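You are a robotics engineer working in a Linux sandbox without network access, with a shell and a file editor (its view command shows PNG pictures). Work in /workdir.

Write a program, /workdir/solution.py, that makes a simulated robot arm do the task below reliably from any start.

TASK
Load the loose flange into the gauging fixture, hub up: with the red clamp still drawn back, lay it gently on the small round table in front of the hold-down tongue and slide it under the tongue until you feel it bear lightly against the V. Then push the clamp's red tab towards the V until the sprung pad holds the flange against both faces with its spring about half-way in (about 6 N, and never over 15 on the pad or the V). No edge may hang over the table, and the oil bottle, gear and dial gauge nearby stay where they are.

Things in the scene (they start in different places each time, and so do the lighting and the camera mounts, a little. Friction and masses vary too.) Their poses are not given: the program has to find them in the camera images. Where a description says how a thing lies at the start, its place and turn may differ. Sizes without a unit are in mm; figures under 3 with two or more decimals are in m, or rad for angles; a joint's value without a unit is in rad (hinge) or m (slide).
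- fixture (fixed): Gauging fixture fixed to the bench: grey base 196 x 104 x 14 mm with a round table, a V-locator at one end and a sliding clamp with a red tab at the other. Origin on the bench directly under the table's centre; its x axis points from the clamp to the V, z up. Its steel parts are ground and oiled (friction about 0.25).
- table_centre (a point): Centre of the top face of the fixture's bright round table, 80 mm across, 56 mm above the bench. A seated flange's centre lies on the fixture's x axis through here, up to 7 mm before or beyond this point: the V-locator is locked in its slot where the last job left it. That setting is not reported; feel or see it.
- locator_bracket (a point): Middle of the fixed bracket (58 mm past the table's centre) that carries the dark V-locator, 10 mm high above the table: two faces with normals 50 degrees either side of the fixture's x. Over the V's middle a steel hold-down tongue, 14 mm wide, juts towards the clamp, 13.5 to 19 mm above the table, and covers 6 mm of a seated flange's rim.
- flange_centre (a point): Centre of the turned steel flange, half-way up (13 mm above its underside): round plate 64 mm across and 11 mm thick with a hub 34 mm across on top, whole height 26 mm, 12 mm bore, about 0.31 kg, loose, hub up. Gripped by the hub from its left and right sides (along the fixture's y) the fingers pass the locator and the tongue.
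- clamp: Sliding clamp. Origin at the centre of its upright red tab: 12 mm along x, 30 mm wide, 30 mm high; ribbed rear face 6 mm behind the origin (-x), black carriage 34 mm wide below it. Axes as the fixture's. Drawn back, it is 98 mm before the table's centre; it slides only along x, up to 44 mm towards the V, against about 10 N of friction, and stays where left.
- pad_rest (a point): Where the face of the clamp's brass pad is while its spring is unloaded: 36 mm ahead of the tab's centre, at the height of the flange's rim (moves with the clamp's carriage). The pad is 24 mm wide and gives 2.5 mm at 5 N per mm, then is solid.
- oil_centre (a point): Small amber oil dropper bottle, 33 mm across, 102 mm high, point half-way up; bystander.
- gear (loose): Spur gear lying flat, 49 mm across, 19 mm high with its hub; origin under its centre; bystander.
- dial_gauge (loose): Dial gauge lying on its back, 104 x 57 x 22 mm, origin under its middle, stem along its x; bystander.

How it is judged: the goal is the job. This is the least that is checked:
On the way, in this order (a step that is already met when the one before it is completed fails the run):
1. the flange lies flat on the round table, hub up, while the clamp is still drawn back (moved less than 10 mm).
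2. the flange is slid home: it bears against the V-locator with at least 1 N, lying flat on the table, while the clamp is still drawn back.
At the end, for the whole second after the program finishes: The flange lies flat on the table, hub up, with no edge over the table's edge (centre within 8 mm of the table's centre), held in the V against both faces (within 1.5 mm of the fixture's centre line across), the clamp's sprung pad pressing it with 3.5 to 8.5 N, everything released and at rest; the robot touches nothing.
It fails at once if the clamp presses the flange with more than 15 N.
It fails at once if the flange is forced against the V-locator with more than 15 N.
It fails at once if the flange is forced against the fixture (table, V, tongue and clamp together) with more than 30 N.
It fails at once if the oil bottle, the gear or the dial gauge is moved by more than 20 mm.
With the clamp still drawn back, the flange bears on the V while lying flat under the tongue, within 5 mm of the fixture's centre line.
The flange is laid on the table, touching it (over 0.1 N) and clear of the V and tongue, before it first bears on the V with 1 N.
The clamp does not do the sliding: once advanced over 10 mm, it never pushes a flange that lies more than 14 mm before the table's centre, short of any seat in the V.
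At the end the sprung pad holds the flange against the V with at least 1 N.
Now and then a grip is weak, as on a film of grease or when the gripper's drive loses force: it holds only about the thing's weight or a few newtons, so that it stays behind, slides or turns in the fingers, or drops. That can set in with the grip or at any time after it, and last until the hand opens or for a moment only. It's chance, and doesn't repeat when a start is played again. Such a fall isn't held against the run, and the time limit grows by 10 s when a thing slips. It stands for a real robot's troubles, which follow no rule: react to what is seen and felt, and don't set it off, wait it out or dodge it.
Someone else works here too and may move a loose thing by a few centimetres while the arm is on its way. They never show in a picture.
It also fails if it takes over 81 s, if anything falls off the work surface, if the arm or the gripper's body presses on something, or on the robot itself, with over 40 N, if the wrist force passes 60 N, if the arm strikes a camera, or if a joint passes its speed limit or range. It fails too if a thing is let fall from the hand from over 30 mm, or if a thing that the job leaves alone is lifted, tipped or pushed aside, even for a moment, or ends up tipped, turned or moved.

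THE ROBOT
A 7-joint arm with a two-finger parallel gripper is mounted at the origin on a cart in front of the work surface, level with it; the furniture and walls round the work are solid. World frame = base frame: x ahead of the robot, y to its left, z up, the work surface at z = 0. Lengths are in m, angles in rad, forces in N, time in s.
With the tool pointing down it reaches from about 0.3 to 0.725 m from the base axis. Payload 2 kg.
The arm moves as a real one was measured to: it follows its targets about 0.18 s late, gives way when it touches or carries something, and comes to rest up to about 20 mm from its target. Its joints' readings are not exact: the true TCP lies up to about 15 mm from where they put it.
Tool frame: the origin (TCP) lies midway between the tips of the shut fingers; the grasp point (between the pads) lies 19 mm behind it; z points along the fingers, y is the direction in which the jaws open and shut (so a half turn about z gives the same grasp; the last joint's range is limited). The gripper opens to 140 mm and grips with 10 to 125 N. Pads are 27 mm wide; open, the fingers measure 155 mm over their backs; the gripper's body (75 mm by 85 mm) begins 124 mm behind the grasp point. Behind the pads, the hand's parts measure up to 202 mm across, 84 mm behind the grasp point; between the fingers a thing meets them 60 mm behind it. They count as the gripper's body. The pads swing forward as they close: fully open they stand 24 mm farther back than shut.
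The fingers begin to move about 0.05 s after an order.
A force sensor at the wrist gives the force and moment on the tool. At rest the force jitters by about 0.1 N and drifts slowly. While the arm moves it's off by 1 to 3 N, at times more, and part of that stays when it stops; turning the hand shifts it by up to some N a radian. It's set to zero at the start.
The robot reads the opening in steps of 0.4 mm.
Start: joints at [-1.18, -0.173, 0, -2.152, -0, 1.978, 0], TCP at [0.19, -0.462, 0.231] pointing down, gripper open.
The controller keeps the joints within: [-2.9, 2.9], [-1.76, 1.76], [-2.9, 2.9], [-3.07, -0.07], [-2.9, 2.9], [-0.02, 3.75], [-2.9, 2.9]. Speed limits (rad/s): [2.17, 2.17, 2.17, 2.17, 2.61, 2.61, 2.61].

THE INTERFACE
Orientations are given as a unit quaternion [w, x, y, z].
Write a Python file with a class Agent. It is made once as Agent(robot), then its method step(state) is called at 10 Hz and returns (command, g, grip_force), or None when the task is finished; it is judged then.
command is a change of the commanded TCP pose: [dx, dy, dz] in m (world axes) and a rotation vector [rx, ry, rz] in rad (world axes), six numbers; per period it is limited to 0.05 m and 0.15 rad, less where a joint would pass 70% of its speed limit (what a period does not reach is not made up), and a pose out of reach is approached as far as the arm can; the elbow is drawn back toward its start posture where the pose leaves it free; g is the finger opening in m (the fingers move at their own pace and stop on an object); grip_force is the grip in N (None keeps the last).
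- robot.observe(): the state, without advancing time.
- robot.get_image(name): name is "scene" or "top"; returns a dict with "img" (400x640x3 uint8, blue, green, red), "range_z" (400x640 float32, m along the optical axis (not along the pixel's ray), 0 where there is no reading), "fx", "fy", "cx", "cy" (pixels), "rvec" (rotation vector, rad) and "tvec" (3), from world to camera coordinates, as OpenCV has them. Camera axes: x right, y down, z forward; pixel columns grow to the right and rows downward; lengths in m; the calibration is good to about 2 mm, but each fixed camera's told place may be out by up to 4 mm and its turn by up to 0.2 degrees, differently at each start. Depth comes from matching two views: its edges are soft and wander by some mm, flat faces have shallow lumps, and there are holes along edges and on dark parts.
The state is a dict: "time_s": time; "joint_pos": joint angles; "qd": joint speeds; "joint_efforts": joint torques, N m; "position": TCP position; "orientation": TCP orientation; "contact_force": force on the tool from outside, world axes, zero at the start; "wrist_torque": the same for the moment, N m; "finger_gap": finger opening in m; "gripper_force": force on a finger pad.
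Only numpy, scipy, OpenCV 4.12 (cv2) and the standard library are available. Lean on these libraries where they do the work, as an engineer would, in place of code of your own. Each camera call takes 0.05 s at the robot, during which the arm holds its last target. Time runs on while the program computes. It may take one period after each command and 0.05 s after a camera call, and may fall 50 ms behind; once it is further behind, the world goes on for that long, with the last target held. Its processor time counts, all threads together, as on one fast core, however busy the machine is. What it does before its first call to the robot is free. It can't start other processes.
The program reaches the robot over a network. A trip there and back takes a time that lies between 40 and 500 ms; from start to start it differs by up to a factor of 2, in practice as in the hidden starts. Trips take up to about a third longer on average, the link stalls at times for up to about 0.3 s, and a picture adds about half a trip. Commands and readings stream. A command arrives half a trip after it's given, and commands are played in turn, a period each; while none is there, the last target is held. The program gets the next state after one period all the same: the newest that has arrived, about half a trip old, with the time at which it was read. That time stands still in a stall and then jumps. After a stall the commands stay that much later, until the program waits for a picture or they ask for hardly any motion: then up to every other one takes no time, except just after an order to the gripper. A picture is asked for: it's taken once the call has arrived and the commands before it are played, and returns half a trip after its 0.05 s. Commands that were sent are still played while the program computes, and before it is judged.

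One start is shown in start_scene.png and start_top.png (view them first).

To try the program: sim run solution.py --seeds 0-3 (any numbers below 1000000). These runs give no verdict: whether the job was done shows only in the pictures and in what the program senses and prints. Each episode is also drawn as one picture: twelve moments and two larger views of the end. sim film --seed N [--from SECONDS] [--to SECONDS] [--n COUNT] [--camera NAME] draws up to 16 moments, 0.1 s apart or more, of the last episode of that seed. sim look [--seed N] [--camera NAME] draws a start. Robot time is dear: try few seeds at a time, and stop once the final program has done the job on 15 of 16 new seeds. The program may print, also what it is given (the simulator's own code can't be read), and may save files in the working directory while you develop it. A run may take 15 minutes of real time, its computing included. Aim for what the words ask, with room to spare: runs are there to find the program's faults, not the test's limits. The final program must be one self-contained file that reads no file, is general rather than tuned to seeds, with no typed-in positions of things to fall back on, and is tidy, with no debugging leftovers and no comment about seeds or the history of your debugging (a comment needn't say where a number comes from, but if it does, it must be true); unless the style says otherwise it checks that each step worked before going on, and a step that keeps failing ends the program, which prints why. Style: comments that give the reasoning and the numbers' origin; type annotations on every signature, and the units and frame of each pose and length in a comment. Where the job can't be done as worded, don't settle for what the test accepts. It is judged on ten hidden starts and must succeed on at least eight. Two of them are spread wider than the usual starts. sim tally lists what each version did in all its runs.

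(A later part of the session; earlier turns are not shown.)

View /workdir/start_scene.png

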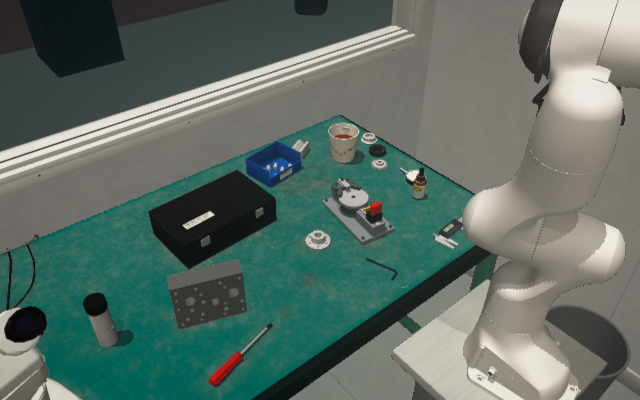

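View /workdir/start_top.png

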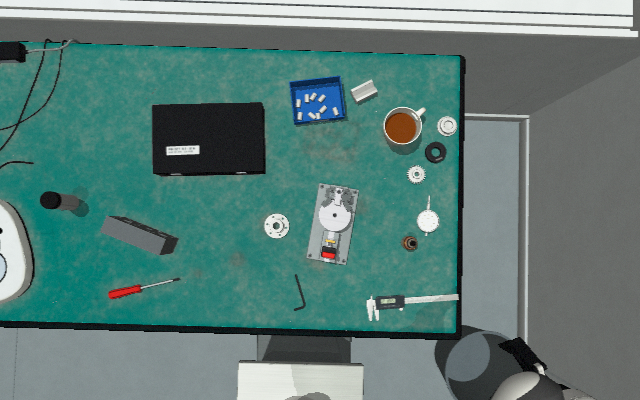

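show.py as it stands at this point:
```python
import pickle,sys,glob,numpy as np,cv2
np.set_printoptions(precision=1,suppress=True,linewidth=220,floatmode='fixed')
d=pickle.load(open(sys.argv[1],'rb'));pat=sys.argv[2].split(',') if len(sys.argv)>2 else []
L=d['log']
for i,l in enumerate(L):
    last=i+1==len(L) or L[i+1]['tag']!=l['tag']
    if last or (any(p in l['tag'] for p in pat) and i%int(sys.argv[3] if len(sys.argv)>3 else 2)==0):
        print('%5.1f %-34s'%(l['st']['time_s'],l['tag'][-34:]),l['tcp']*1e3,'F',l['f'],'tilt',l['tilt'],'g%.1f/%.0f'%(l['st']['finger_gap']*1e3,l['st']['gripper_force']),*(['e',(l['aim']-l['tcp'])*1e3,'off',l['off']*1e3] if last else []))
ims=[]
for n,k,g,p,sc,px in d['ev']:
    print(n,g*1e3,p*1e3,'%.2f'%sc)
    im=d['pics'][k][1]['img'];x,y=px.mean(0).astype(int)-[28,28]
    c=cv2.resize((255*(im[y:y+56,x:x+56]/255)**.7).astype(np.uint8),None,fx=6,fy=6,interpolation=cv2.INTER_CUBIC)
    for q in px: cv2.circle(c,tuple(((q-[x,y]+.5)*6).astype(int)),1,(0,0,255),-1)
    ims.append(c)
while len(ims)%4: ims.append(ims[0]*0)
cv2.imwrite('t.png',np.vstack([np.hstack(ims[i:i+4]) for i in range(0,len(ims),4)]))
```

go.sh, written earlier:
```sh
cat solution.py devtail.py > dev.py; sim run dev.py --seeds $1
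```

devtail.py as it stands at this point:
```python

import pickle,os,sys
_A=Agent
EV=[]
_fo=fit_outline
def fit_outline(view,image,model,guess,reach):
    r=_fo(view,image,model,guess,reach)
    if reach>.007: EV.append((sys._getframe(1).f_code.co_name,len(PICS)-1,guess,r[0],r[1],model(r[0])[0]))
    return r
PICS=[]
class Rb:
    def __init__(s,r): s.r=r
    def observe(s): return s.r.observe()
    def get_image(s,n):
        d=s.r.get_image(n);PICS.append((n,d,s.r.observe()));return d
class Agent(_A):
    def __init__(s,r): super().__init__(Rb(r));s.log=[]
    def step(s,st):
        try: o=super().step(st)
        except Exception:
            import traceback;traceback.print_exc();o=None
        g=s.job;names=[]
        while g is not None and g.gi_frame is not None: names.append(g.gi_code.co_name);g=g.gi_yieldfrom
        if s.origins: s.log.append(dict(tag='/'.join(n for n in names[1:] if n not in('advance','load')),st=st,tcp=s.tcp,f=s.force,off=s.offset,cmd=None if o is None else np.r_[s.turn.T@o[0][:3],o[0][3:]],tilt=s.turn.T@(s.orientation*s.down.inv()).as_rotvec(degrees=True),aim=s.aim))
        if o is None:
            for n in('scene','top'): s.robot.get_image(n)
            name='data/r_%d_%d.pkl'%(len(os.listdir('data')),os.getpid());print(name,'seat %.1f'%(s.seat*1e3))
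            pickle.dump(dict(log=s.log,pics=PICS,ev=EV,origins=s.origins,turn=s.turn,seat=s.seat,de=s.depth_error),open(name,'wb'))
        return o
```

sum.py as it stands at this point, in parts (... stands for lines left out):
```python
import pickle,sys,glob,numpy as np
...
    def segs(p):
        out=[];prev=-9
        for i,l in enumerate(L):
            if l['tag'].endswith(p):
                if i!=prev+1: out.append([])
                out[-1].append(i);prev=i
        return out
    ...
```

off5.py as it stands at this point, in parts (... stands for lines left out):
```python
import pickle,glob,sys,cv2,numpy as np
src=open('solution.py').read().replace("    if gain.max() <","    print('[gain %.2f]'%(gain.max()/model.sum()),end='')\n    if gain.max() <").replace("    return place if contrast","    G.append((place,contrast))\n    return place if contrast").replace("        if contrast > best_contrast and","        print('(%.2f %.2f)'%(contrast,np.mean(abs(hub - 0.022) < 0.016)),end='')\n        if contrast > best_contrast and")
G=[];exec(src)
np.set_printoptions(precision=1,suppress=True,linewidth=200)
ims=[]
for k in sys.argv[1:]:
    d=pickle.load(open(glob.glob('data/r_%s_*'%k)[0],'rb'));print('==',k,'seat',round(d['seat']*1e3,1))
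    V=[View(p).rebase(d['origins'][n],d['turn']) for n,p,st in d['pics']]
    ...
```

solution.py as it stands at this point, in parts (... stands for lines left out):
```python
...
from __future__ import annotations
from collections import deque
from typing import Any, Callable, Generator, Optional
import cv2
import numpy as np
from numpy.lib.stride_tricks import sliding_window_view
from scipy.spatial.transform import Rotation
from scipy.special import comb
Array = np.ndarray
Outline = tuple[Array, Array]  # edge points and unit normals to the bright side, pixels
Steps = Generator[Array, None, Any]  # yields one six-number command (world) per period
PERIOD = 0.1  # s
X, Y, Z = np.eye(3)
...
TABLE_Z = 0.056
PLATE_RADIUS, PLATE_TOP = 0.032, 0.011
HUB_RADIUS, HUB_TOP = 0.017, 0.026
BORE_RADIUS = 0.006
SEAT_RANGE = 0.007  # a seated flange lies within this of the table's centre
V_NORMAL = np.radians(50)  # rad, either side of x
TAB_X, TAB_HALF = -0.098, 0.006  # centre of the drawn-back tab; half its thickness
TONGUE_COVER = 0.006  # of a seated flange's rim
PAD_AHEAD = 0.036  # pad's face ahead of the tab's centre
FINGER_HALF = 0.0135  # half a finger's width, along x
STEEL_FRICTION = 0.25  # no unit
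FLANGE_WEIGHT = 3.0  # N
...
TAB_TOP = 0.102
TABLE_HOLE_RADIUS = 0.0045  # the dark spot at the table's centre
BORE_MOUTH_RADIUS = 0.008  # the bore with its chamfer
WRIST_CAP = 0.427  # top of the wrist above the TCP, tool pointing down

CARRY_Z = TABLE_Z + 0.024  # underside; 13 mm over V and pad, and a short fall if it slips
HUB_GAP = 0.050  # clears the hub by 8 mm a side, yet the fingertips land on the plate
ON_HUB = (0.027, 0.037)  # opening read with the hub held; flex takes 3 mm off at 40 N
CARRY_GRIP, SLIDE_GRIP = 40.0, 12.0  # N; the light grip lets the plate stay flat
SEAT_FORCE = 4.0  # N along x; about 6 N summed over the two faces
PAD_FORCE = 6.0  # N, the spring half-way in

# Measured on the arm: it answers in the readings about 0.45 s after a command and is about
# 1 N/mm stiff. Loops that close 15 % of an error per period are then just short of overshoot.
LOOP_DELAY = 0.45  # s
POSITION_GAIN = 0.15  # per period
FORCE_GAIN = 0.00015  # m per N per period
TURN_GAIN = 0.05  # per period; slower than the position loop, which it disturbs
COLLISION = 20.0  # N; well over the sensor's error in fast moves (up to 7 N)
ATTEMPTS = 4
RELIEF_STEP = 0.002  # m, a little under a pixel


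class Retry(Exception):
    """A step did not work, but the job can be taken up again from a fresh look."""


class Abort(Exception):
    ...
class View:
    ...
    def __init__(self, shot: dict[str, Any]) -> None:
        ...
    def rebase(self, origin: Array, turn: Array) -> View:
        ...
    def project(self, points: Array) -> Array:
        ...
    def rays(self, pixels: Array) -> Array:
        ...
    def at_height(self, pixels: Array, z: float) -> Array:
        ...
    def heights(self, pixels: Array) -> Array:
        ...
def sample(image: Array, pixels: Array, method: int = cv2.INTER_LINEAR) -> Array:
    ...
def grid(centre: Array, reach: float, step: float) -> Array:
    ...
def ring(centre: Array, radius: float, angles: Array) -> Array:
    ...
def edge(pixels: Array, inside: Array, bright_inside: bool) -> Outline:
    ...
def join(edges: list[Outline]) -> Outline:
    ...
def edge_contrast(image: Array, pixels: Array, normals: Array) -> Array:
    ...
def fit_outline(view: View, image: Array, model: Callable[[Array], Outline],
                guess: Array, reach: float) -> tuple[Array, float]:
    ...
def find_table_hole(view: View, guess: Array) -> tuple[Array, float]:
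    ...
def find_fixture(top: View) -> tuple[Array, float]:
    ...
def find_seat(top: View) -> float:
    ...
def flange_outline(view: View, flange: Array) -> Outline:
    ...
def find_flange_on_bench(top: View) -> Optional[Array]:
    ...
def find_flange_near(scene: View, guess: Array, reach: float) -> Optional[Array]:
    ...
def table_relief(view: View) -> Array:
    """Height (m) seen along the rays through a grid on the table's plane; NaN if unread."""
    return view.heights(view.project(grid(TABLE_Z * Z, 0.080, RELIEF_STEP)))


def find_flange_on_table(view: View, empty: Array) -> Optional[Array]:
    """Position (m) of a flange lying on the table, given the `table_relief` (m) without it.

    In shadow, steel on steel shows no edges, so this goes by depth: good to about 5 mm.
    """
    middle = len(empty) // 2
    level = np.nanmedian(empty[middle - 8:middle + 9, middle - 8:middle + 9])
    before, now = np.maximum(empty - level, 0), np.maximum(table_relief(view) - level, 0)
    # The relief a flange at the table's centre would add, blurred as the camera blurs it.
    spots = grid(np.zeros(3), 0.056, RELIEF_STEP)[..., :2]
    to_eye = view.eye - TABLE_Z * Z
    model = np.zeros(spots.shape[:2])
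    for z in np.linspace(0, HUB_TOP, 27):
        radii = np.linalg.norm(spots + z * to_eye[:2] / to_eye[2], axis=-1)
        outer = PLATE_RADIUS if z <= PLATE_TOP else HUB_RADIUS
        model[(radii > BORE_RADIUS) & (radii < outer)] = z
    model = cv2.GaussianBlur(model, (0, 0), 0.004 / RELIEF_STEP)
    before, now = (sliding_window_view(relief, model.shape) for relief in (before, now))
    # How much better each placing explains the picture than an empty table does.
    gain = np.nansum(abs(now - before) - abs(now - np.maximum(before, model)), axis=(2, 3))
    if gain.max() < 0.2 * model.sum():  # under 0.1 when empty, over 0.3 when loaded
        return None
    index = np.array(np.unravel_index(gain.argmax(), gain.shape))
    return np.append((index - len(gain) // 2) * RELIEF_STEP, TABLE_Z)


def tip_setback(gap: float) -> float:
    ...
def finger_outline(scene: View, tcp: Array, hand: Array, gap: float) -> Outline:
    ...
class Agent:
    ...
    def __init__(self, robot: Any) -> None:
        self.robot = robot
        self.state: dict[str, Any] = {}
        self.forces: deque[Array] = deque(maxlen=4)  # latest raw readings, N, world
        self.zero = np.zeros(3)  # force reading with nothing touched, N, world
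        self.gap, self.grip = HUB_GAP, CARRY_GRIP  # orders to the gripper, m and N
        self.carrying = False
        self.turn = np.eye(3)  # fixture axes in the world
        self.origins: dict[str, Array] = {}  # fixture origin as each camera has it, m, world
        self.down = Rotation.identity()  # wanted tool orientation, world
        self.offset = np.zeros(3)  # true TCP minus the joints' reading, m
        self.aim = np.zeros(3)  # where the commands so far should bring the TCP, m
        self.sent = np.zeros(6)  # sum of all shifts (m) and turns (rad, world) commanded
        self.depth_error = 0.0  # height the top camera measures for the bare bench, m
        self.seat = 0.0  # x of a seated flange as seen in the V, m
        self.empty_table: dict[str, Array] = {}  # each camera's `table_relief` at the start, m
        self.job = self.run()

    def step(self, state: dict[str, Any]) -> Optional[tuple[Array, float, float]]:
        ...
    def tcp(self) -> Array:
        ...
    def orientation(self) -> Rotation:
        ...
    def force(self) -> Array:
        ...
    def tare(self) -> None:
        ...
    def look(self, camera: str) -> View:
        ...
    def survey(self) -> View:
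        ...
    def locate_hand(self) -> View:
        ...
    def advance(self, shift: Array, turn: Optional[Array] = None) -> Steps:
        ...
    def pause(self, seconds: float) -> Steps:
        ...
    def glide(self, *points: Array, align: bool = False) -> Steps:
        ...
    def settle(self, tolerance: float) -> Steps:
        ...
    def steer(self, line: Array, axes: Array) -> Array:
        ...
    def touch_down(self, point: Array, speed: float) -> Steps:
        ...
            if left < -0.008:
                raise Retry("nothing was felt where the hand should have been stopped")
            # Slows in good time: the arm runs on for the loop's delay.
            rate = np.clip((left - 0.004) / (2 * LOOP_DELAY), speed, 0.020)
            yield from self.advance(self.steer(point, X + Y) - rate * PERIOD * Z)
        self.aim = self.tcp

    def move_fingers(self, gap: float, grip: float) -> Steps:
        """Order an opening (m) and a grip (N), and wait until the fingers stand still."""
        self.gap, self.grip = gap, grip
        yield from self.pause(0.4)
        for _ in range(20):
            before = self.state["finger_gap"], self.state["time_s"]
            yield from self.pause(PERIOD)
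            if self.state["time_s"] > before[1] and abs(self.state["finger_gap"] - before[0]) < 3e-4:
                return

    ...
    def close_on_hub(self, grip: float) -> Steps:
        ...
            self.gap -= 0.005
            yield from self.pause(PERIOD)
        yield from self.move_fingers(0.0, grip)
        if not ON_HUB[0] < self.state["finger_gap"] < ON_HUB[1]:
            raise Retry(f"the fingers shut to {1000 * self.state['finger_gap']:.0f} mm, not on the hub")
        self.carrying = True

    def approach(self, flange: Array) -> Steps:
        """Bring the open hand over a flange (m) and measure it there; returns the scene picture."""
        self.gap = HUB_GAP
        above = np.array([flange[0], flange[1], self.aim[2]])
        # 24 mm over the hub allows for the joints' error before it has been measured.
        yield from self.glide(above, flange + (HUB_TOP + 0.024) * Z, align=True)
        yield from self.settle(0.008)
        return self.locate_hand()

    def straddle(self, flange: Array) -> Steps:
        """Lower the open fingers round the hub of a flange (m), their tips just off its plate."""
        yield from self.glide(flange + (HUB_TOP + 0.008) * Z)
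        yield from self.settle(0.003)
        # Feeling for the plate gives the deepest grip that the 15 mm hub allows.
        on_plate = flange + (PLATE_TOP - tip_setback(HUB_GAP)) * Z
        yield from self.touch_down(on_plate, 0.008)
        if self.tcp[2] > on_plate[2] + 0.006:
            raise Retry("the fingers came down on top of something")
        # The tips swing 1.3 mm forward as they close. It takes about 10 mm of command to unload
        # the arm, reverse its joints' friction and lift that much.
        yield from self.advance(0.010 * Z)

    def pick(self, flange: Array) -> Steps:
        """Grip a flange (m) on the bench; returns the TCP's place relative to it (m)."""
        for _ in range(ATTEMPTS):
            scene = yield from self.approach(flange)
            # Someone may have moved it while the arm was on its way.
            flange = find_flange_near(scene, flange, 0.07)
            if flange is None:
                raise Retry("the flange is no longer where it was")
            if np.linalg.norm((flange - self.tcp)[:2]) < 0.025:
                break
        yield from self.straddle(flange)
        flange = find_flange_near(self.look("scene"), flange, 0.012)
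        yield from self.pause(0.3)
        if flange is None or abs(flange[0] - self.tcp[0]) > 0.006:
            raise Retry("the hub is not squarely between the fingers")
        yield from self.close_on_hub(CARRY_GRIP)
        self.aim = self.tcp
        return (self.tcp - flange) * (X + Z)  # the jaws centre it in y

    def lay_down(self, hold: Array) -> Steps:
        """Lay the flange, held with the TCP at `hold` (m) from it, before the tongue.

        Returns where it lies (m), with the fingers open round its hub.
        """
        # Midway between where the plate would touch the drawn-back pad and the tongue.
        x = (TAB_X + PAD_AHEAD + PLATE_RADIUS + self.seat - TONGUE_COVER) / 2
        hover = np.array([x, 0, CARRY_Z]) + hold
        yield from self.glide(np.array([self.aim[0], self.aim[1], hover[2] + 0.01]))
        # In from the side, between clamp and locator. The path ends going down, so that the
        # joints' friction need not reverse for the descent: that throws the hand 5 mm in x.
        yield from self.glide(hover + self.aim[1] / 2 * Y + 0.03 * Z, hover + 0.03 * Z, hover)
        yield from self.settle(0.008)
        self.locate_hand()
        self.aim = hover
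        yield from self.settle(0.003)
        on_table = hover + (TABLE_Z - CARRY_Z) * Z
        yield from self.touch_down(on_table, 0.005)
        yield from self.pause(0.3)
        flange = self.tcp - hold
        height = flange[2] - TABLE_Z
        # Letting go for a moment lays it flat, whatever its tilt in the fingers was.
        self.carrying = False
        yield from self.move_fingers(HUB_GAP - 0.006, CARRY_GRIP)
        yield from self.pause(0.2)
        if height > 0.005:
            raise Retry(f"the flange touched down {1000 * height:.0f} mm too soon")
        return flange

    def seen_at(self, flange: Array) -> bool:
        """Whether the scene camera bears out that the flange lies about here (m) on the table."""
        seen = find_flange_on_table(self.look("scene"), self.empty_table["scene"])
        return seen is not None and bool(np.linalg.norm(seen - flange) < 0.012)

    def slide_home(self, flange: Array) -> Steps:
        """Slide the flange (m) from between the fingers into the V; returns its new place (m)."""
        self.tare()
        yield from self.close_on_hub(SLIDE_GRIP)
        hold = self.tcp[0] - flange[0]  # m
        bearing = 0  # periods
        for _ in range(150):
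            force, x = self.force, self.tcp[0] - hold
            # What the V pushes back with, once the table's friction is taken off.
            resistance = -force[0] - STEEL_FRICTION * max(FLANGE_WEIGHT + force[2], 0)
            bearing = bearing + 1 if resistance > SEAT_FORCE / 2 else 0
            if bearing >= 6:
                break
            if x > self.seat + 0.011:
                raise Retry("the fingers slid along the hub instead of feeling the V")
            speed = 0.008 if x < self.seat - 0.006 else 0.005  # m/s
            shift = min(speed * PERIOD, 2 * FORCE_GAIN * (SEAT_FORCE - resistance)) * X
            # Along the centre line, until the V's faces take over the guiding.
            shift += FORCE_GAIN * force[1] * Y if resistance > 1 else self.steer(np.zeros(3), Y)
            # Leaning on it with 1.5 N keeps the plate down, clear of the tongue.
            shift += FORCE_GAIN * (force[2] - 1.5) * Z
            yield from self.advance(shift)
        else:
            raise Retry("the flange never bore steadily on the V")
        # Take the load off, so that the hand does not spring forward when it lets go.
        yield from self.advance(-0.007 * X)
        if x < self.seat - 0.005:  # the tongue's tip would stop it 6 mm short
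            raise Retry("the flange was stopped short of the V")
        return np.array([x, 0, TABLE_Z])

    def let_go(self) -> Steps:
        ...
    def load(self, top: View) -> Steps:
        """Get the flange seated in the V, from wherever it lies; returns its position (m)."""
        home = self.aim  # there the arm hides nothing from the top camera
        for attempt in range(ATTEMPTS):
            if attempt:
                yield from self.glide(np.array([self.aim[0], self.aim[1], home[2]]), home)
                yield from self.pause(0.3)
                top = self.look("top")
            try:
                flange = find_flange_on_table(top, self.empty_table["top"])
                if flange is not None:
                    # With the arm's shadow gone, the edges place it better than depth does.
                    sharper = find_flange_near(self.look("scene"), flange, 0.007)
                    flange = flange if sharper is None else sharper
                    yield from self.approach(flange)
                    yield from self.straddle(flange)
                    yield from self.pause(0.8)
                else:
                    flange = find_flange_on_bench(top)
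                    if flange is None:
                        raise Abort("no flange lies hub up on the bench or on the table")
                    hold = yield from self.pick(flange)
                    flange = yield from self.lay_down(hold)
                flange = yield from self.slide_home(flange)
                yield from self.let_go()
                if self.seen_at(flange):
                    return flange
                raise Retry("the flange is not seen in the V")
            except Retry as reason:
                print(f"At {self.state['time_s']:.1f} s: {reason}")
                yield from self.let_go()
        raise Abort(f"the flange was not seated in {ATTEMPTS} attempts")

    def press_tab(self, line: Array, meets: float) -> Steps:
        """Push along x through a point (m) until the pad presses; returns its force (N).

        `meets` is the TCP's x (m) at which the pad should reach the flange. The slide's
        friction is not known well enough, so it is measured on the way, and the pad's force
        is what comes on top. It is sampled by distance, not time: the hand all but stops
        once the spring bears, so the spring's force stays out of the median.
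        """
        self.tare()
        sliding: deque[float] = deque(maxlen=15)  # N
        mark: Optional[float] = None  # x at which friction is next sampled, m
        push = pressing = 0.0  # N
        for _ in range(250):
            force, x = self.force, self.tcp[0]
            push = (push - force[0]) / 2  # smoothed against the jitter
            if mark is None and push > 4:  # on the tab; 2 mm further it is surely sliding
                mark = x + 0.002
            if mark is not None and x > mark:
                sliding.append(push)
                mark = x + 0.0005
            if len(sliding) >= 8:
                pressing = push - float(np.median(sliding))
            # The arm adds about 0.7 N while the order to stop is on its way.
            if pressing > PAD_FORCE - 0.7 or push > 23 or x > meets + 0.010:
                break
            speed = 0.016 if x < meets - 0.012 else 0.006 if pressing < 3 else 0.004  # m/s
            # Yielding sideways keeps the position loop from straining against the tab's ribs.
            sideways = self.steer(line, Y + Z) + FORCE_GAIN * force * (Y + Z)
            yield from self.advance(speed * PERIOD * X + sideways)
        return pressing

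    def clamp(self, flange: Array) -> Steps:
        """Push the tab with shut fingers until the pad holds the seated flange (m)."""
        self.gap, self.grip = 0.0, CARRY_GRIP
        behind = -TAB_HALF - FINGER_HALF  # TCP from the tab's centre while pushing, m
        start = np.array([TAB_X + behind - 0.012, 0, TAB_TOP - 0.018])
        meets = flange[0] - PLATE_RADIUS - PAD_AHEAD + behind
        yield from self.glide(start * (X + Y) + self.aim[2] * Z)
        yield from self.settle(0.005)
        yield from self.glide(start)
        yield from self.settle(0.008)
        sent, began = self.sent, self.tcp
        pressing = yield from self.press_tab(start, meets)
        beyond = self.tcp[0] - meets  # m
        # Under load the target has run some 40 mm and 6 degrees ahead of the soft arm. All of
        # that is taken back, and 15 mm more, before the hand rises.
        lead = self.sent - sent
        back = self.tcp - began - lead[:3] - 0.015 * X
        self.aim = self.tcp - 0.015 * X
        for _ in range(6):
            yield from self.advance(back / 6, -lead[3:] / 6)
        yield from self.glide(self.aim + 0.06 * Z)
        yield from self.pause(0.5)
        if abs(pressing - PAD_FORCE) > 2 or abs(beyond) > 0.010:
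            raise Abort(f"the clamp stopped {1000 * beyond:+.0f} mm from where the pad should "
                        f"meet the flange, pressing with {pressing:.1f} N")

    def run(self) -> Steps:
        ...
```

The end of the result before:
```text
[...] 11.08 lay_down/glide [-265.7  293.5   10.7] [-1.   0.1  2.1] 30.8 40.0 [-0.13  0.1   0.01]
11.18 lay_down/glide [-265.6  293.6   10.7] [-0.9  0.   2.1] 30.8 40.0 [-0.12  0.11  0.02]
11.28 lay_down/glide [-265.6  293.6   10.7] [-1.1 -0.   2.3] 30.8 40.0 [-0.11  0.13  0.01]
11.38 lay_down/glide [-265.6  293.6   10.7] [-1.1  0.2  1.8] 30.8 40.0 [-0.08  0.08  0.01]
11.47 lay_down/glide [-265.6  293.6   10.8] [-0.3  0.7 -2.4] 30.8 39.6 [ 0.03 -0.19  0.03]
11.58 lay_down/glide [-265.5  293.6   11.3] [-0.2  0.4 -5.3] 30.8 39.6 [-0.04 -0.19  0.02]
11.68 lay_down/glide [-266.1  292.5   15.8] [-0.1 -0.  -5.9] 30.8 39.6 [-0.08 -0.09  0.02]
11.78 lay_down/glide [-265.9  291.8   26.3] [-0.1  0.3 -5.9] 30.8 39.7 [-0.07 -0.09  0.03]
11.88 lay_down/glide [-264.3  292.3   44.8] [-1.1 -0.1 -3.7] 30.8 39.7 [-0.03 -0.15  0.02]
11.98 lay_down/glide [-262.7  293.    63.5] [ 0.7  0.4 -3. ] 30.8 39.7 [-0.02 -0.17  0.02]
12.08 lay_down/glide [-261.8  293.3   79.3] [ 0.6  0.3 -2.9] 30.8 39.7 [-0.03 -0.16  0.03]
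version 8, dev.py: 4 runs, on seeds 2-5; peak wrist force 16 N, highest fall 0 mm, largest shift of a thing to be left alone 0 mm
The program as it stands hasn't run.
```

```bash
cd /workdir; cat solution.py > exp.py; cat >> exp.py <<'E'

_A=Agent
class Agent(_A):
    def run(s):
        global CARRY_GRIP
        top=s.survey();s.aim=s.tcp;fl=find_flange_on_bench(top)
        for g in (15,40,25,70,10,40):
            CARRY_GRIP=g
            try: hold=yield from s.pick(fl)
            except Retry as e:
                print(g,e);yield from s.let_go();continue
            fl=s.tcp*(X+Y);s.carrying=False;s.tare();g0=s.state['finger_gap'];rec=[]
            for dz in (.004,.010,.010,.004,0,0,0,0,0,0,0,0):
                yield from s.advance(dz*Z);rec.append((round(s.force[2],1),round(s.state['finger_gap']*1e3,1)))
            print(g,'z %.1f'%(hold[2]*1e3),[float(r[0]) for r in rec[3:]],[r[1] for r in rec[3:]])
            if rec[-1][1]>27: yield from s.touch_down(fl+hold[2]*Z,.008)
            yield from s.move_fingers(HUB_GAP,40);s.aim=s.tcp
            yield from s.glide(s.aim*(X+Y)+.055*Z)
E
sim run exp.py --seeds 2
```

```text
seed 2: stopped at 81.00 s: out of time (81.0 s, 0.68 s of it while the program computed)
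  peaks (forces smoothed over 0.04 s; joint_speed as a share of its limit): {'wrist_N': 6.42, 'joint_speed': 0.34}; upsets: ['flange was moved 19 mm at 2.4 s']
  printed:
    15 z 12.0 [-4.6, -4.8, -3.8, -3.1, -3.0, -3.5, -4.0, -4.0, -4.0] [32.0, 32.0, 32.0, 32.0, 32.0, 32.0, 32.0, 32.0, 32.0]
    40 z 12.5 [-5.7, -6.7, -5.6, -5.1, -4.8, -5.6, -5.7, -6.0, -5.9] [30.4, 30.4, 30.4, 30.4, 30.4, 30.4, 30.4, 30.4, 30.4]
    25 z 13.1 [-3.6, -4.3, -4.1, -3.6, -3.3, -3.2, -3.3, -3.6, -3.7] [31.6, 31.6, 31.6, 31.6, 31.6, 31.6, 31.6, 31.6, 31.6]
    70 z 12.8 [-3.8, -3.6, -2.5, -2.7, -3.1, -2.8, -3.4, -3.3, -3.5] [28.9, 28.9, 28.9, 28.9, 28.9, 28.9, 28.9, 28.9, 28.9]
    10 z 12.8 [-3.7, -3.9, -3.1, -2.3, -2.4, -2.7, -3.5, -3.2, -3.1] [32.4, 32.4, 32.4, 32.4, 32.4, 32.4, 32.4, 32.4, 32.4]
seed 2 drawn, picture: /workdir/pics/film_19_2.png
1 run
```

```bash
cd /workdir; python3 - <<'E'
s=open('solution.py').read()
def rep(a,b):
    global s
    assert a in s,a
    s=s.replace(a,b)
a=s.index('    def move_fingers');b=s.index('    def approach')
s=s[:a]+'''    def open_fingers(self, gap: float) -> Steps:
        """Open to a gap (m) and wait until the fingers are there."""
        self.gap, self.carrying = gap, False
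        for _ in range(FINGER_WAIT):
            yield from self.pause(PERIOD)
            if self.state["finger_gap"] > gap - 0.001:
                return
        raise Abort("the fingers do not open")

    def close_on_hub(self, grip: float) -> Steps:
        """Grip the hub with a force (N) and check by the opening that it is held."""
        self.grip = grip
        for _ in range(FINGER_WAIT):
            # Gradually: snapping shut knocks the flange, and the fingertips on its plate.
            self.gap = self.gap - 0.005 if self.gap > 2 * HUB_RADIUS else 0.0
            yield from self.pause(PERIOD)
            if self.state["finger_gap"] < 2 * HUB_RADIUS:
                break
        self.gap = 0.0
        yield from self.pause(0.3)
        gap = self.state["finger_gap"]
        if not ON_HUB[0] < gap < ON_HUB[1]:
            raise Retry(f"the fingers shut to {1000 * gap:.0f} mm, not on the hub")
        self.carrying = True

    # ---- steps of the job

'''+s[b:]
rep("ATTEMPTS = 4\n","FINGER_WAIT = 20  # periods; twice what closing takes with the link stalled\nATTEMPTS = 4\n")
rep('''        self.carrying = False
        yield from self.move_fingers(HUB_GAP - 0.006, CARRY_GRIP)
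        yield from self.pause(0.2)
''','''        yield from self.open_fingers(HUB_GAP - 0.006)
        yield from self.pause(0.4)
''')
rep('''        self.carrying = False
        yield from self.move_fingers(HUB_GAP, self.grip)
''','''        yield from self.open_fingers(HUB_GAP)
        yield from self.pause(0.2)
''')
rep('''            speed = 0.016 if x < meets - 0.012 else 0.006 if pressing < 3 else 0.004  # m/s
''','''            near = x > meets - 0.012 or pressing > 1.5
            speed = 0.004 if pressing > 3 else 0.006 if near else 0.016  # m/s
''')
rep('''        meets = flange[0] - PLATE_RADIUS''','''        # Had the fingers crept along the hub, the felt seat would lie too far ahead.
        meets = min(flange[0], self.seat + 0.003) - PLATE_RADIUS''')
rep('''        # Midway between where the plate would touch the drawn-back pad and the tongue.
        x = (TAB_X + PAD_AHEAD + PLATE_RADIUS + self.seat - TONGUE_COVER) / 2
''','''        # Midway between where the plate would touch the drawn-back pad and the tongue, less
        # the 2 mm that the hand creeps forward as its descent slows.
        x = (TAB_X + PAD_AHEAD + PLATE_RADIUS + self.seat - TONGUE_COVER) / 2 - 0.002
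''')
open('solution.py','w').write(s)
t=open('devtail.py').read()
t=t.replace("    def step(s,st):","""    def slide_home(s,f):
        r=yield from super().slide_home(f);print('laid %.1f %.1f seat felt %.1f seen %.1f'%(f[0]*1e3,f[1]*1e3,r[0]*1e3,s.seat*1e3));return r
    def step(s,st):""")
open('devtail.py','w').write(t)
E
sed -i "s/l\['tag'\].endswith(p)/l['tag'].endswith(p) and 'close' not in l['tag']/" sum.py
mk(){ cat solution.py devtail.py > exp.py; cat >> exp.py <<E

_B=Agent
class Agent(_B):
    n=0
    def step(s,st):
        o=super().step(st)
        if o is None: return o
        tag=s.log[-1]['tag'];p=s.tcp
        if s.n==0 and s.carrying and ($1): s.n=1;print('drop',st['time_s'],p)
        if 0<s.n<4: s.n+=1;return o[0],.040,o[2]
        return o
E
}
mk "tag.endswith('lay_down/touch_down')"; sim run exp.py --seeds 6
mk "tag.startswith('lay_down') and p[1]<.21"; sim run exp.py --seeds 4
```

```text
seed 6: ran (45.24 s, 0.47 s of it while the program computed)
  peaks (forces smoothed over 0.04 s; joint_speed as a share of its limit): {'wrist_N': 7.66, 'joint_speed': 0.34}
  printed:
    drop 17.05 [-0.01188849  0.00112097  0.0880358 ]
    At 18.8 s: the flange touched down 21 mm too soon
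    At 38.4 s: the fingers slid along the hub instead of feeling the V
    Stopped at 42.6 s: no flange lies hub up on the bench or on the table
    data/r_17_1933.pkl seat 5.0
seed 6 drawn, picture: /workdir/pics/film_20_6.png
1 run
seed 4: ran (62.98 s, 0.62 s of it while the program computed)
  peaks (forces smoothed over 0.04 s; joint_speed as a share of its limit): {'wrist_N': 16.16, 'joint_speed': 0.38}
  printed:
    drop 12.7333 [-0.15282667  0.20886818  0.10628972]
    At 13.3 s: the flange slipped out of the fingers
    laid -18.7 0.1 seat felt -1.6 seen 0.7
    Flange seated and clamped after 60.6 s.
    data/r_18_1986.pkl seat 0.7
seed 4 drawn, picture: /workdir/pics/film_21_4.png
1 run
```

```bash
cd /workdir; python3 show.py data/r_17_* lay_down/touch,slide_home 2 | tail -n +12; python3 off5.py 17 | grep -A1 "top "
```

View /workdir/pics/film_20_6.png

```text
 13.8 lay_down/settle/pause              [-24.3  -1.8  86.1] F [-0.1 -0.3 -2.4] tilt [-0.5  0.7 -0.0] g30.8/39 e [11.5  1.8  5.8] off [-4.8  2.5 -3.2]
 14.5 lay_down/settle                    [-22.2  -0.4  87.1] F [-0.2 -0.2 -2.3] tilt [-0.4  0.5  0.1] g30.8/39 e [9.3 0.4 4.8] off [-4.8  2.5 -3.2]
 16.1 lay_down/settle/pause              [-11.8   3.3  88.1] F [ 0.1 -0.1 -2.3] tilt [-0.3  0.2  0.1] g30.8/39 e [-1.1 -3.3  3.8] off [-4.5  5.8 -1.9]
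 16.7 lay_down/settle                    [-11.8   3.0  88.0] F [ 0.5 -0.4 -2.3] tilt [-0.2  0.2  0.1] g30.8/39 e [-1.1 -3.0  3.9] off [-4.5  5.8 -1.9]
 17.0 lay_down/settle/pause              [-11.8   1.4  88.1] F [ 0.0 -0.4 -2.5] tilt [-0.2  0.2 -0.1] g30.8/39 e [-1.0 -1.4  3.9] off [-4.5  5.8 -1.9]
 17.2 lay_down/touch_down                [-11.9   0.5  88.0] F [-0.2  0.2  0.1] tilt [-0.2  0.2 -0.1] g30.8/39
 17.4 lay_down/touch_down                [-11.9   0.6  88.0] F [ 0.0  0.5 -0.2] tilt [-0.2  0.2 -0.1] g30.8/39 e [-0.9 -0.6  3.9] off [-4.5  5.8 -1.9]
 17.7 lay_down/pause                     [-10.1   0.5  89.4] F [-0.3  0.4  2.1] tilt [-0.1 -0.0 -0.1] g40.2/0 e [-1.6  0.2 -1.2] off [-4.5  5.8 -1.9]
 18.3 lay_down/open_fingers/pause        [-9.6  0.2 86.9] F [-0.2  0.3  2.6] tilt [-0.1 -0.0 -0.1] g32.8/0 e [-2.1  0.5  1.3] off [-4.5  5.8 -1.9]
 18.7 lay_down/pause                     [-9.6  0.4 86.9] F [-0.2  0.3  2.8] tilt [-0.1 -0.0 -0.1] g44.1/0 e [-2.1  0.3  1.3] off [-4.5  5.8 -1.9]
 19.1 let_go/open_fingers/pause          [-9.6  0.5 86.9] F [-0.2  0.3  2.7] tilt [-0.0 -0.0 -0.1] g44.1/0 e [-2.1  0.2  1.3] off [-4.5  5.8 -1.9]
 19.3 let_go/pause                       [-9.5  0.5 86.9] F [-0.1  0.4  2.7] tilt [-0.0 -0.0 -0.1] g49.9/0 e [-2.2  0.2  1.3] off [-4.5  5.8 -1.9]
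 19.4 let_go                             [-9.5  0.5 86.9] F [-0.3  0.4  2.7] tilt [-0.0 -0.0 -0.1] g49.9/0 e [0.0 0.0 0.0] off [-4.5  5.8 -1.9]
 20.1 let_go/glide                       [-10.1   0.3  86.8] F [-0.2  0.6  2.2] tilt [ 0.0 -0.0 -0.1] g49.9/0 e [ 0.5  0.2 45.2] off [-4.5  5.8 -1.9]
 22.4 glide                              [-237.1 -298.7  222.2] F [-0.4 -0.4  1.6] tilt [ 0.8 -1.5 -0.8] g49.9/0 e [-103.8 -117.9    5.6] off [-4.5  5.8 -1.9]
 22.7 pause                              [-312.7 -377.7  225.4] F [-1.5  0.3  2.2] tilt [ 0.4 -2.3 -0.6] g49.9/0 e [-28.2 -38.9   2.3] off [-4.5  5.8 -1.9]
 26.0 approach/glide                     [-26.0   6.6 125.5] F [0.0 0.1 2.8] tilt [1.6 1.5 1.3] g49.9/0 e [ 12.0  -2.6 -19.5] off [-4.5  5.8 -1.9]
 26.9 approach/settle/pause              [-21.5   9.9 104.3] F [-0.1  0.4  3.1] tilt [1.5 1.8 1.2] g49.9/0 e [ 7.5 -5.9  1.7] off [-4.5  5.8 -1.9]
 28.1 straddle/glide                     [-20.7   9.2 103.8] F [-0.2  0.5  3.4] tilt [1.3 1.8 1.1] g49.9/0 e [  6.7  -5.2 -13.8] off [-4.5  6.8 -1.8]
 29.0 straddle/settle/pause              [-14.1   4.2  90.8] F [-0.4 -0.1  2.7] tilt [1.2 1.8 0.7] g49.9/0 e [ 0.1 -0.2 -0.8] off [-4.5  6.8 -1.8]
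 31.3 straddle/touch_down                [-14.0   4.6  65.7] F [-0.4  0.5  1.0] tilt [0.7 0.7 0.6] g49.9/0 e [-0.0 -0.6 24.3] off [-4.5  6.8 -1.8]
 31.4 straddle                           [-14.0   4.7  65.6] F [-0.8  0.5  2.2] tilt [0.7 0.6 0.5] g49.9/1 e [0.0 0.0 0.0] off [-4.5  6.8 -1.8]
 32.2 pause                              [-13.1   4.5  66.0] F [-0.4  0.4 -0.1] tilt [0.5 0.5 0.4] g49.9/0 e [-0.9  0.2 -0.5] off [-4.5  6.8 -1.8]
 32.3 home/slide_home/close_on_hub/pause [-13.1   4.3  66.0] F [-0.1  0.1  0.0] tilt [0.5 0.5 0.4] g49.9/0
 32.5 home/slide_home/close_on_hub/pause [-13.1   4.3  66.0] F [0.1 0.1 0.1] tilt [0.5 0.5 0.4] g49.9/0
 32.7 home/slide_home/close_on_hub/pause [-12.8   3.6  66.6] F [ 0.0 -0.4  0.6] tilt [0.5 0.4 0.3] g42.5/1
 32.9 home/slide_home/close_on_hub/pause [-11.2   4.9  69.6] F [-0.8  1.7  4.9] tilt [0.4 0.1 0.4] g32.8/10
 33.1 home/slide_home/close_on_hub/pause [-11.1   4.9  69.7] F [0.6 0.6 0.6] tilt [0.4 0.1 0.5] g32.8/13 e [-2.8 -0.2 -4.1] off [-4.5  6.8 -1.8]
 33.3 slide_home/slide_home              [-11.2   4.9  69.7] F [0.6 0.6 0.6] tilt [0.4 0.1 0.5] g32.8/13
 33.5 slide_home/slide_home              [-11.2   4.8  69.7] F [0.6 0.6 0.7] tilt [0.4 0.1 0.5] g32.8/13
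 33.7 slide_home/slide_home              [-11.2   4.6  69.7] F [0.5 0.9 0.9] tilt [0.3 0.1 0.4] g32.8/13
 33.9 slide_home/slide_home              [-11.3   3.4  69.7] F [0.7 0.9 1.6] tilt [0.3 0.1 0.3] g32.8/13
 34.1 slide_home/slide_home              [-11.3   2.2  69.7] F [1.1 0.7 1.3] tilt [0.3 0.1 0.2] g32.8/13
 34.3 slide_home/slide_home              [-11.4   1.1  69.7] F [1.1 0.7 0.4] tilt [0.3 0.1 0.1] g32.8/13
 34.5 slide_home/slide_home              [-11.3   0.1  69.8] F [ 0.9  0.6 -0.1] tilt [0.3 0.1 0.0] g32.8/12
 34.7 slide_home/slide_home              [-10.9  -0.7  69.9] F [0.1 0.7 0.2] tilt [ 0.3  0.0 -0.1] g32.8/12
 34.9 slide_home/slide_home              [-9.8 -1.2 69.8] F [-0.2  0.2  0.3] tilt [ 0.2  0.0 -0.1] g32.8/12
 35.1 slide_home/slide_home              [-8.1 -1.5 69.8] F [-0.1  0.1  0.7] tilt [ 0.2 -0.1 -0.1] g32.8/13
 35.3 slide_home/slide_home              [-6.2 -1.6 69.8] F [-0.4  0.2  0.9] tilt [ 0.2 -0.1 -0.1] g32.8/13
 35.5 slide_home/slide_home              [-4.2 -1.5 69.8] F [-0.1  0.1  0.9] tilt [ 0.2 -0.2 -0.0] g32.8/13
 35.7 slide_home/slide_home              [-2.3 -1.2 69.8] F [ 0.0 -0.3  1.0] tilt [ 0.1 -0.3  0.1] g32.8/13
 35.9 slide_home/slide_home              [-0.3 -0.8 69.8] F [-0.1 -0.2  1.3] tilt [ 0.1 -0.4  0.1] g32.8/13
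 36.1 slide_home/slide_home              [ 1.8 -0.5 69.7] F [-0.5 -0.1  1.8] tilt [ 0.1 -0.4  0.2] g32.8/13
 36.3 slide_home/slide_home              [ 3.7 -0.2 69.5] F [-0.6 -0.3  1.1] tilt [ 0.1 -0.5  0.2] g32.8/13
 36.5 slide_home/slide_home              [ 5.9  0.2 69.3] F [-0.3 -0.1  1.5] tilt [ 0.1 -0.6  0.2] g32.8/13
 36.7 slide_home/slide_home              [ 7.7  0.4 69.2] F [-0.2 -0.0  1.8] tilt [ 0.1 -0.6  0.2] g32.8/14
 36.9 slide_home/slide_home              [ 8.9  0.7 69.2] F [-0.7 -0.0  1.6] tilt [ 0.1 -0.7  0.1] g32.8/14
 37.1 slide_home/slide_home              [10.3  0.7 69.2] F [-0.8 -0.1  1.8] tilt [ 0.1 -0.7  0.1] g32.8/14
 37.3 slide_home/slide_home              [11.9  0.6 69.3] F [-0.5 -0.2  1.5] tilt [ 0.1 -0.8  0.1] g32.8/14
 37.5 slide_home/slide_home              [13.1  0.6 69.3] F [-0.8 -0.4  1.9] tilt [ 0.1 -0.8  0.1] g32.8/14
 37.7 slide_home/slide_home              [14.0  0.6 69.2] F [-1.0 -0.2  1.9] tilt [ 0.1 -0.7  0.1] g32.8/14
 37.9 slide_home/slide_home              [15.0  0.5 69.3] F [-0.7  0.0  1.5] tilt [ 0.1 -0.6  0.1] g32.8/14
 38.1 slide_home/slide_home              [16.5  0.4 69.2] F [-0.1  0.1  1.8] tilt [ 0.1 -0.6  0.1] g32.8/13
 38.3 slide_home/slide_home              [18.5  0.3 69.3] F [0.4 0.1 0.9] tilt [ 0.1 -0.6  0.1] g32.4/12 e [-32.5   4.3  -3.7] off [-4.5  6.8 -1.8]
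 38.8 let_go/open_fingers/pause          [21.8  1.4 68.5] F [ 0.5 -0.3  0.0] tilt [-0.0 -0.5  0.1] g39.0/0 e [-35.7   3.2  -3.0] off [-4.5  6.8 -1.8]
 39.0 let_go/pause                       [22.2  0.1 67.8] F [0.3 0.2 0.4] tilt [-0.1 -0.5 -0.0] g49.9/0 e [-36.2   4.6  -2.2] off [-4.5  6.8 -1.8]
 39.1 let_go                             [22.2 -0.2 67.6] F [-0.1  0.4  0.5] tilt [-0.1 -0.4 -0.1] g49.9/0 e [0.0 0.0 0.0] off [-4.5  6.8 -1.8]
 39.8 let_go/glide                       [21.1 -0.4 70.3] F [ 0.7  0.0 -1.2] tilt [-0.1 -0.2 -0.1] g49.9/0 e [ 1.1  0.2 61.7] off [-4.5  6.8 -1.8]
 42.2 glide                              [-266.2 -338.6  224.0] F [-0.1 -1.1 -0.5] tilt [-0.7 -0.2 -1.5] g49.9/0 e [-74.7 -78.0   3.8] off [-4.5  6.8 -1.8]
 42.5 pause                              [-332.7 -399.8  227.3] F [-0.4 -0.7 -0.5] tilt [-1.0 -0.4 -1.3] g49.9/0 e [ -8.2 -16.8   0.5] off [-4.5  6.8 -1.8]
 42.6                                    [-343.8 -411.9  227.5] F [-0.1 -1.1  0.3] tilt [-1.3 -0.1 -1.1] g49.9/0 e [ 2.9 -4.7  0.3] off [-4.5  6.8 -1.8]
locate_hand [-74.7 164.1  46.3] [-79.4 166.6  46.3] 0.89
find_flange_near [-69.7 166.2   0.0] [-71.0 167.2   0.0] 0.71
find_flange_near [-71.0 167.2   0.0] [-72.7 169.0   0.0] 0.39
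locate_hand [-12.0  -0.1  88.1] [-11.8   3.2  88.1] 0.81
locate_hand [-21.4   9.2 104.3] [-21.4  10.2 104.3] 0.87
[gain -0.60]top 5 None [gain 0.95]top 15 [-24. -24.] [gain 0.25]top 23 [-10.   2.] [gain 0.95]top 27 [-24. -24.] [gain 0.17]top 43 None [gain 0.11]top 44 None 
[gain 0.16]scene 5 None [gain 0.14]scene 10 None [gain 0.86]scene 16 [ 0. -6.] col [ 4.5 -9.8] 0.27[gain 0.58]scene 24 [-14.   4.] col [-14.    4.2] 0.68[gain 0.54]scene 28 [-10.   6.] col [-14.8   3.8] 0.43[gain 0.29]scene 43 [-24.  -4.] col [-25.  -7.] 0.66
```

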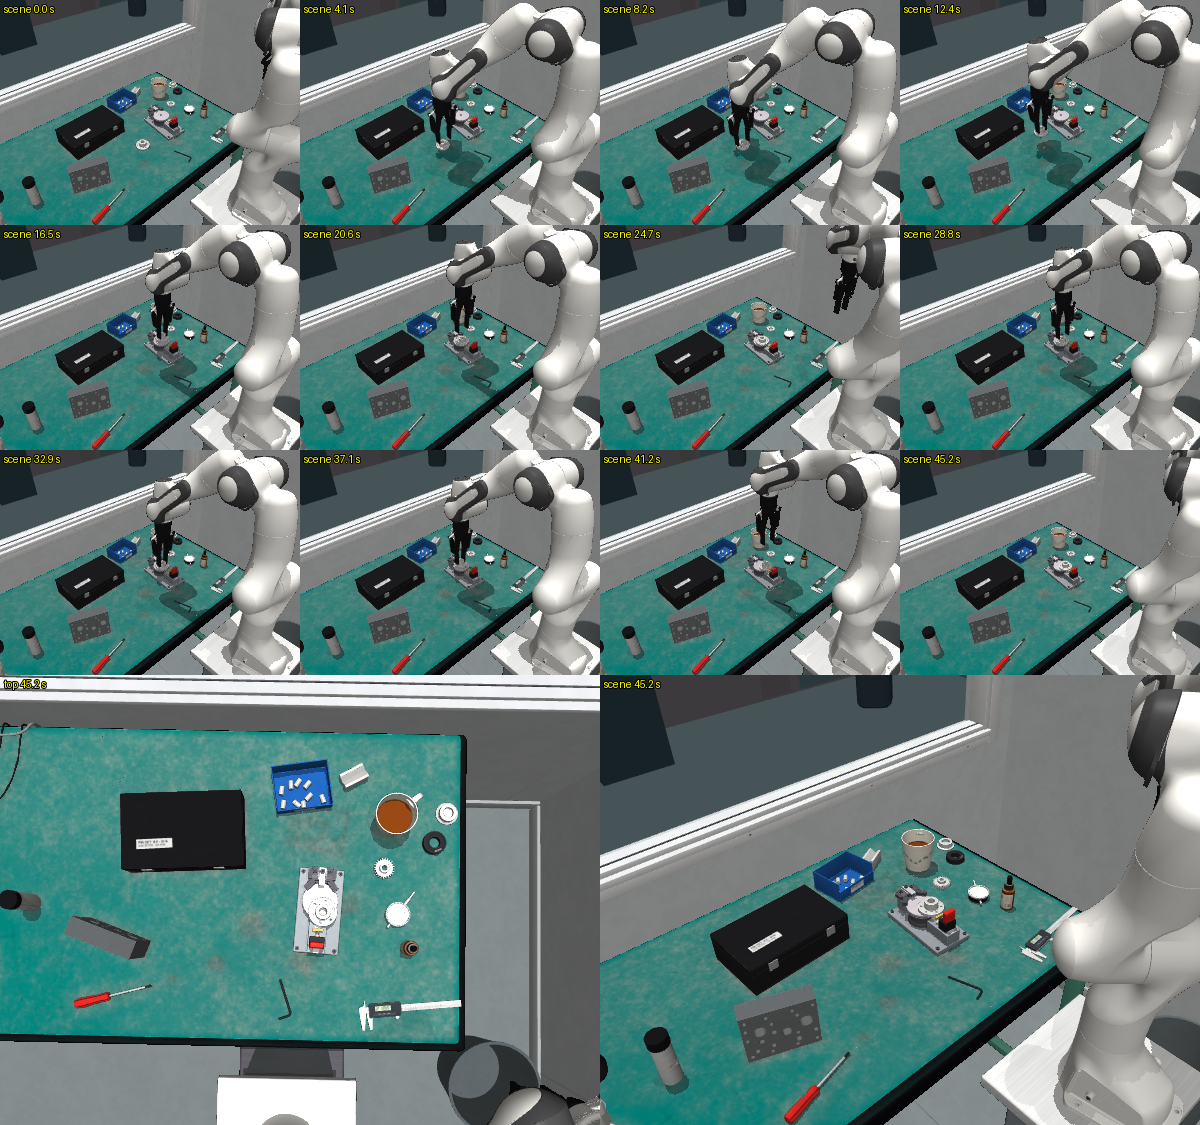

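```bash
cd /workdir; python3 - <<'E'
s=open('solution.py').read()
def rep(a,b):
    global s
    assert a in s,a
    s=s.replace(a,b)
rep('''            if x > self.seat + 0.011:
''','''            # Much further, and the hub would reach the pads' edge and be squeezed out backwards.
            if x > self.seat + 0.006:
''')
rep("grid(TABLE_Z * Z, 0.080, RELIEF_STEP)","grid(TABLE_Z * Z, 0.088, RELIEF_STEP)")
rep("    if gain.max() < 0.2 * model.sum():  # under 0.1 when empty, over 0.3 when loaded\n","    if gain.max() <= 0:\n")
rep("CARRY_GRIP, SLIDE_GRIP = 40.0, 12.0","CARRY_GRIP, SLIDE_GRIP = 40.0, 15.0")
rep('''        yield from self.glide(flange + (HUB_TOP + 0.008) * Z)
''','''        # Lifting off the plate throws the hand about 3 mm forward, so it comes down that short.
        short = flange - 0.003 * X
        yield from self.glide(short + (HUB_TOP + 0.008) * Z)
''')
rep("on_plate = flange + (PLATE_TOP","on_plate = short + (PLATE_TOP")
rep("if flange is None or abs(flange[0] - self.tcp[0]) > 0.006:","if flange is None or abs(flange[0] - self.tcp[0]) > 0.008:")
a=s.index('                flange = find_flange_on_table(top');b=s.index('                flange = yield from self.slide_home')
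s=s[:a]+'''                flange = find_flange_on_bench(top)
                if flange is not None:
                    hold = yield from self.pick(flange)
                    flange = yield from self.lay_down(hold)
                else:
                    flange = yield from self.resume_on_table(top)
'''+s[b:]
rep('''    def seen_at''','''    def resume_on_table(self, top: View) -> Steps:
        """Put the fingers round a flange left on the table; returns where it lies (m)."""
        flange = find_flange_on_table(top, self.empty_table["top"])
        if flange is not None:
            # With the arm and its shadow gone, edges place it better than depth does.
            flange = find_flange_near(self.look("scene"), flange, 0.009)
        if flange is None:
            raise Abort("no flange lies hub up on the bench or on the table")
        self.seat = max(self.seat, float(flange[0]))  # it cannot lie beyond its seat
        yield from self.approach(flange)
        yield from self.straddle(flange)
        yield from self.pause(0.8)
        return flange

    def seen_at''')
open('solution.py','w').write(s)
E
sed -i 's/"    if gain.max() <"/"    if gain.max() <="/; s/\\n    if gain.max() <"/\\n    if gain.max() <="/' off5.py; python3 off5.py 13 14 15 16 17 18 | grep -E "^\[gain|^\("
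sed -i "s/    def slide_home(s,f):/    def slide_home(s,f):  # dev/" devtail.py
sh go.sh 6-11
```

```text
(0.96 0.90)(0.43 0.99)(0.14 0.01)(0.36 0.93)(0.35 1.00)(0.20 0.42)[-0.2  0.3  0. ]
[gain -0.30]top 5 None [gain 0.95]top 15 [-32. -32.] [gain 0.84]top 43 [-32. -32.] 
[gain 0.87]scene 5 [-2. 32.] col [ 7.5 35.5] 0.02[gain 0.92]scene 10 [-14.  32.] col [-21.   37.8] 0.01[gain 0.79]scene 15 [-6. -4.] col [-0.7 -9. ] 0.27[gain 0.43]scene 26 [-2.  4.] col [-6.5  0.2] 0.45[gain 0.62]scene 43 [-4.  0.] col [-3.8  0.2] 0.49[gain 0.47]scene 43 [-4.  2.] col [-3.8  0.2] 0.49
(0.97 0.98)(0.47 1.00)(0.37 0.88)(0.12 0.17)(0.35 0.98)(0.40 0.00)[-0.1  0.4  0. ]
[gain -0.27]top 5 None [gain -0.23]top 7 None [gain 0.98]top 18 [-32. -32.] [gain 0.38]top 46 [-2.  2.] 
[gain -0.18]scene 5 None [gain -0.17]scene 8 None [gain -0.01]scene 12 None [gain 0.87]scene 18 [-12.   2.] col [-21.2   9.5] 0.11[gain 0.65]scene 29 [-4.  6.] col [-13.5   4. ] 0.16[gain 0.72]scene 45 [-6.  6.] col [-4.  -0.5] 0.63[gain 0.65]scene 45 [-2.  4.] col [-4.5 -1.3] 0.63
(0.96 0.83)(0.45 1.00)(0.13 0.00)(0.38 0.77)(0.33 0.98)(0.24 0.00)[-0.3  0.3  0. ]
[gain -0.35]top 5 None [gain 0.97]top 15 [-32. -32.] [gain 0.70]top 44 [-32. -32.] 
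[gain 0.90]scene 5 [-16.  32.] col [-6.5 34. ] 0.0[gain 0.92]scene 10 [-22.  32.] col [-12.5  41.5] 0.14[gain 0.83]scene 16 [-8.  6.] col [-14.5  15.5] 0.2[gain 0.56]scene 27 [2. 4.] col [-0.5  1.5] 0.37[gain 0.63]scene 43 [0. 4.] col [0.  0.8] 0.62[gain 0.60]scene 44 [2. 4.] col [0.  0.8] 0.62
(0.97 0.91)(0.42 1.00)(0.39 0.78)(0.38 0.90)(0.41 0.00)(0.29 0.86)[-0.1  0.2  0. ]
[gain -0.32]top 5 None [gain -0.39]top 16 None [gain -0.36]top 21 None [gain 0.95]top 30 [-32. -28.] [gain 0.87]top 58 [-32. -32.] 
[gain 0.28]scene 5 [32. 32.] col [23.2 35.8] 0.05[gain -0.01]scene 9 None [gain -0.02]scene 21 None [gain -0.16]scene 26 None [gain 0.84]scene 30 [-8. -2.] col [-6.  -7.5] 0.31[gain 0.56]scene 43 [4. 0.] col [-1.5  1. ] 0.53[gain 0.68]scene 58 [ 0. -2.] col [1.8 1.2] 0.51[gain 0.60]scene 58 [ 2. -2.] col [1.5 1.5] 0.51
(0.94 0.80)(0.44 1.00)(0.36 0.99)(0.31 0.85)(0.15 0.31)(0.30 0.00)[-0.1  0.2  0. ]
[gain -0.53]top 5 None [gain 0.97]top 15 [-32. -32.] [gain 0.25]top 23 [-10.   2.] [gain 0.97]top 27 [-32. -32.] [gain 0.17]top 43 [-22.  -8.] [gain 0.11]top 44 [-22. -10.] 
[gain 0.42]scene 5 [32. 32.] col [23.  27.3] 0.05[gain 0.43]scene 10 [32. 32.] col [40.  22.5] 0.1[gain 0.86]scene 16 [ 0. -6.] col [ 4.5 -9.8] 0.27[gain 0.58]scene 24 [-14.   4.] col [-14.    4.2] 0.68[gain 0.54]scene 28 [-10.   6.] col [-14.8   3.8] 0.43[gain 0.31]scene 43 [-28.  -6.] col [-25.2  -7.2] 0.66
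(0.96 0.83)(0.45 1.00)(0.13 0.00)(0.38 0.77)(0.33 0.98)(0.24 0.00)[-0.3  0.3  0. ]
[gain -0.34]top 5 None [gain -0.32]top 18 None [gain 0.88]top 22 [-32.  32.] [gain 0.97]top 33 [-32. -32.] [gain 0.76]top 62 [-32. -32.] 
[gain 0.89]scene 5 [-14.  32.] col [-5.2 31.8] 0.01[gain 0.92]scene 10 [-20.  32.] col [-10.5  41.5] 0.15[gain 0.13]scene 23 [32. 32.] col [22.5 24.2] 0.04[gain 0.49]scene 29 [24. 32.] col [22.8 25. ] 0.03[gain 0.79]scene 33 [-8. -2.] col [-9.  7.] 0.18[gain 0.62]scene 45 [2. 4.] col [-0.5  1.5] 0.38[gain 0.67]scene 61 [0. 4.] col [3.3 0.2] 0.61[gain 0.65]scene 61 [0. 2.] col [3.3 0. ] 0.59
seed 6: ran (46.08 s, 0.4 s of it while the program computed)
  peaks (forces smoothed over 0.04 s; joint_speed as a share of its limit): {'wrist_N': 15.65, 'joint_speed': 0.33}
  printed:
    laid -15.9 -0.2 seat felt 2.9 seen 5.0
    Flange seated and clamped after 43.5 s.
    data/r_19_2072.pkl seat 5.0
seed 7: ran (45.07 s, 0.57 s of it while the program computed)
  peaks (forces smoothed over 0.04 s; joint_speed as a share of its limit): {'wrist_N': 15.94, 'joint_speed': 0.38}
  printed:
    laid -21.3 1.0 seat felt -7.4 seen -4.2
    Flange seated and clamped after 42.7 s.
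    data/r_20_2074.pkl seat -4.2
seed 8: ran (82.16 s, 0.62 s of it while the program computed)
  peaks (forces smoothed over 0.04 s; joint_speed as a share of its limit): {'wrist_N': 15.63, 'joint_speed': 0.41}; upsets: ['flange was moved 16 mm at 2.6 s']
  printed:
    At 11.5 s: the flange slipped out of the fingers
    At 42.1 s: the fingers slid along the hub instead of feeling the V
    laid 4.0 0.0 seat felt 4.9 seen 4.2
    Flange seated and clamped after 79.7 s.
    data/r_24_2076.pkl seat 4.2
seed 9: ran (70.48 s, 0.72 s of it while the program computed)
  peaks (forces smoothed over 0.04 s; joint_speed as a share of its limit): {'wrist_N': 18.85, 'joint_speed': 0.37}; upsets: ['flange was moved 22 mm at 2.6 s']
  printed:
    laid -19.4 0.0 seat felt 2.5 seen 0.3
    At 29.6 s: the flange is not seen in the V
    laid -4.5 6.8 seat felt -1.5 seen 0.3
    Flange seated and clamped after 68.0 s.
    data/r_21_2077.pkl seat 0.3
seed 10: ran (44.18 s, 0.28 s of it while the program computed)
  peaks (forces smoothed over 0.04 s; joint_speed as a share of its limit): {'wrist_N': 15.89, 'joint_speed': 0.39}
  printed:
    laid -19.4 0.3 seat felt -5.0 seen -1.0
    Flange seated and clamped after 41.9 s.
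    data/r_22_2116.pkl seat -1.0
seed 11: ran (44.04 s, 0.47 s of it while the program computed)
  peaks (forces smoothed over 0.04 s; joint_speed as a share of its limit): {'wrist_N': 15.7, 'joint_speed': 0.35}
  printed:
    laid -20.7 0.4 seat felt -8.8 seen -6.0
    Flange seated and clamped after 41.8 s.
    data/r_23_2126.pkl seat -6.0
seed 6 drawn, picture: /workdir/pics/film_27_6.png
seed 7 drawn, picture: /workdir/pics/film_27_7.png
seed 8 drawn, picture: /workdir/pics/film_27_8.png
seed 9 drawn, picture: /workdir/pics/film_27_9.png
seed 10 drawn, picture: /workdir/pics/film_27_10.png
seed 11 drawn, picture: /workdir/pics/film_27_11.png
6 run
```

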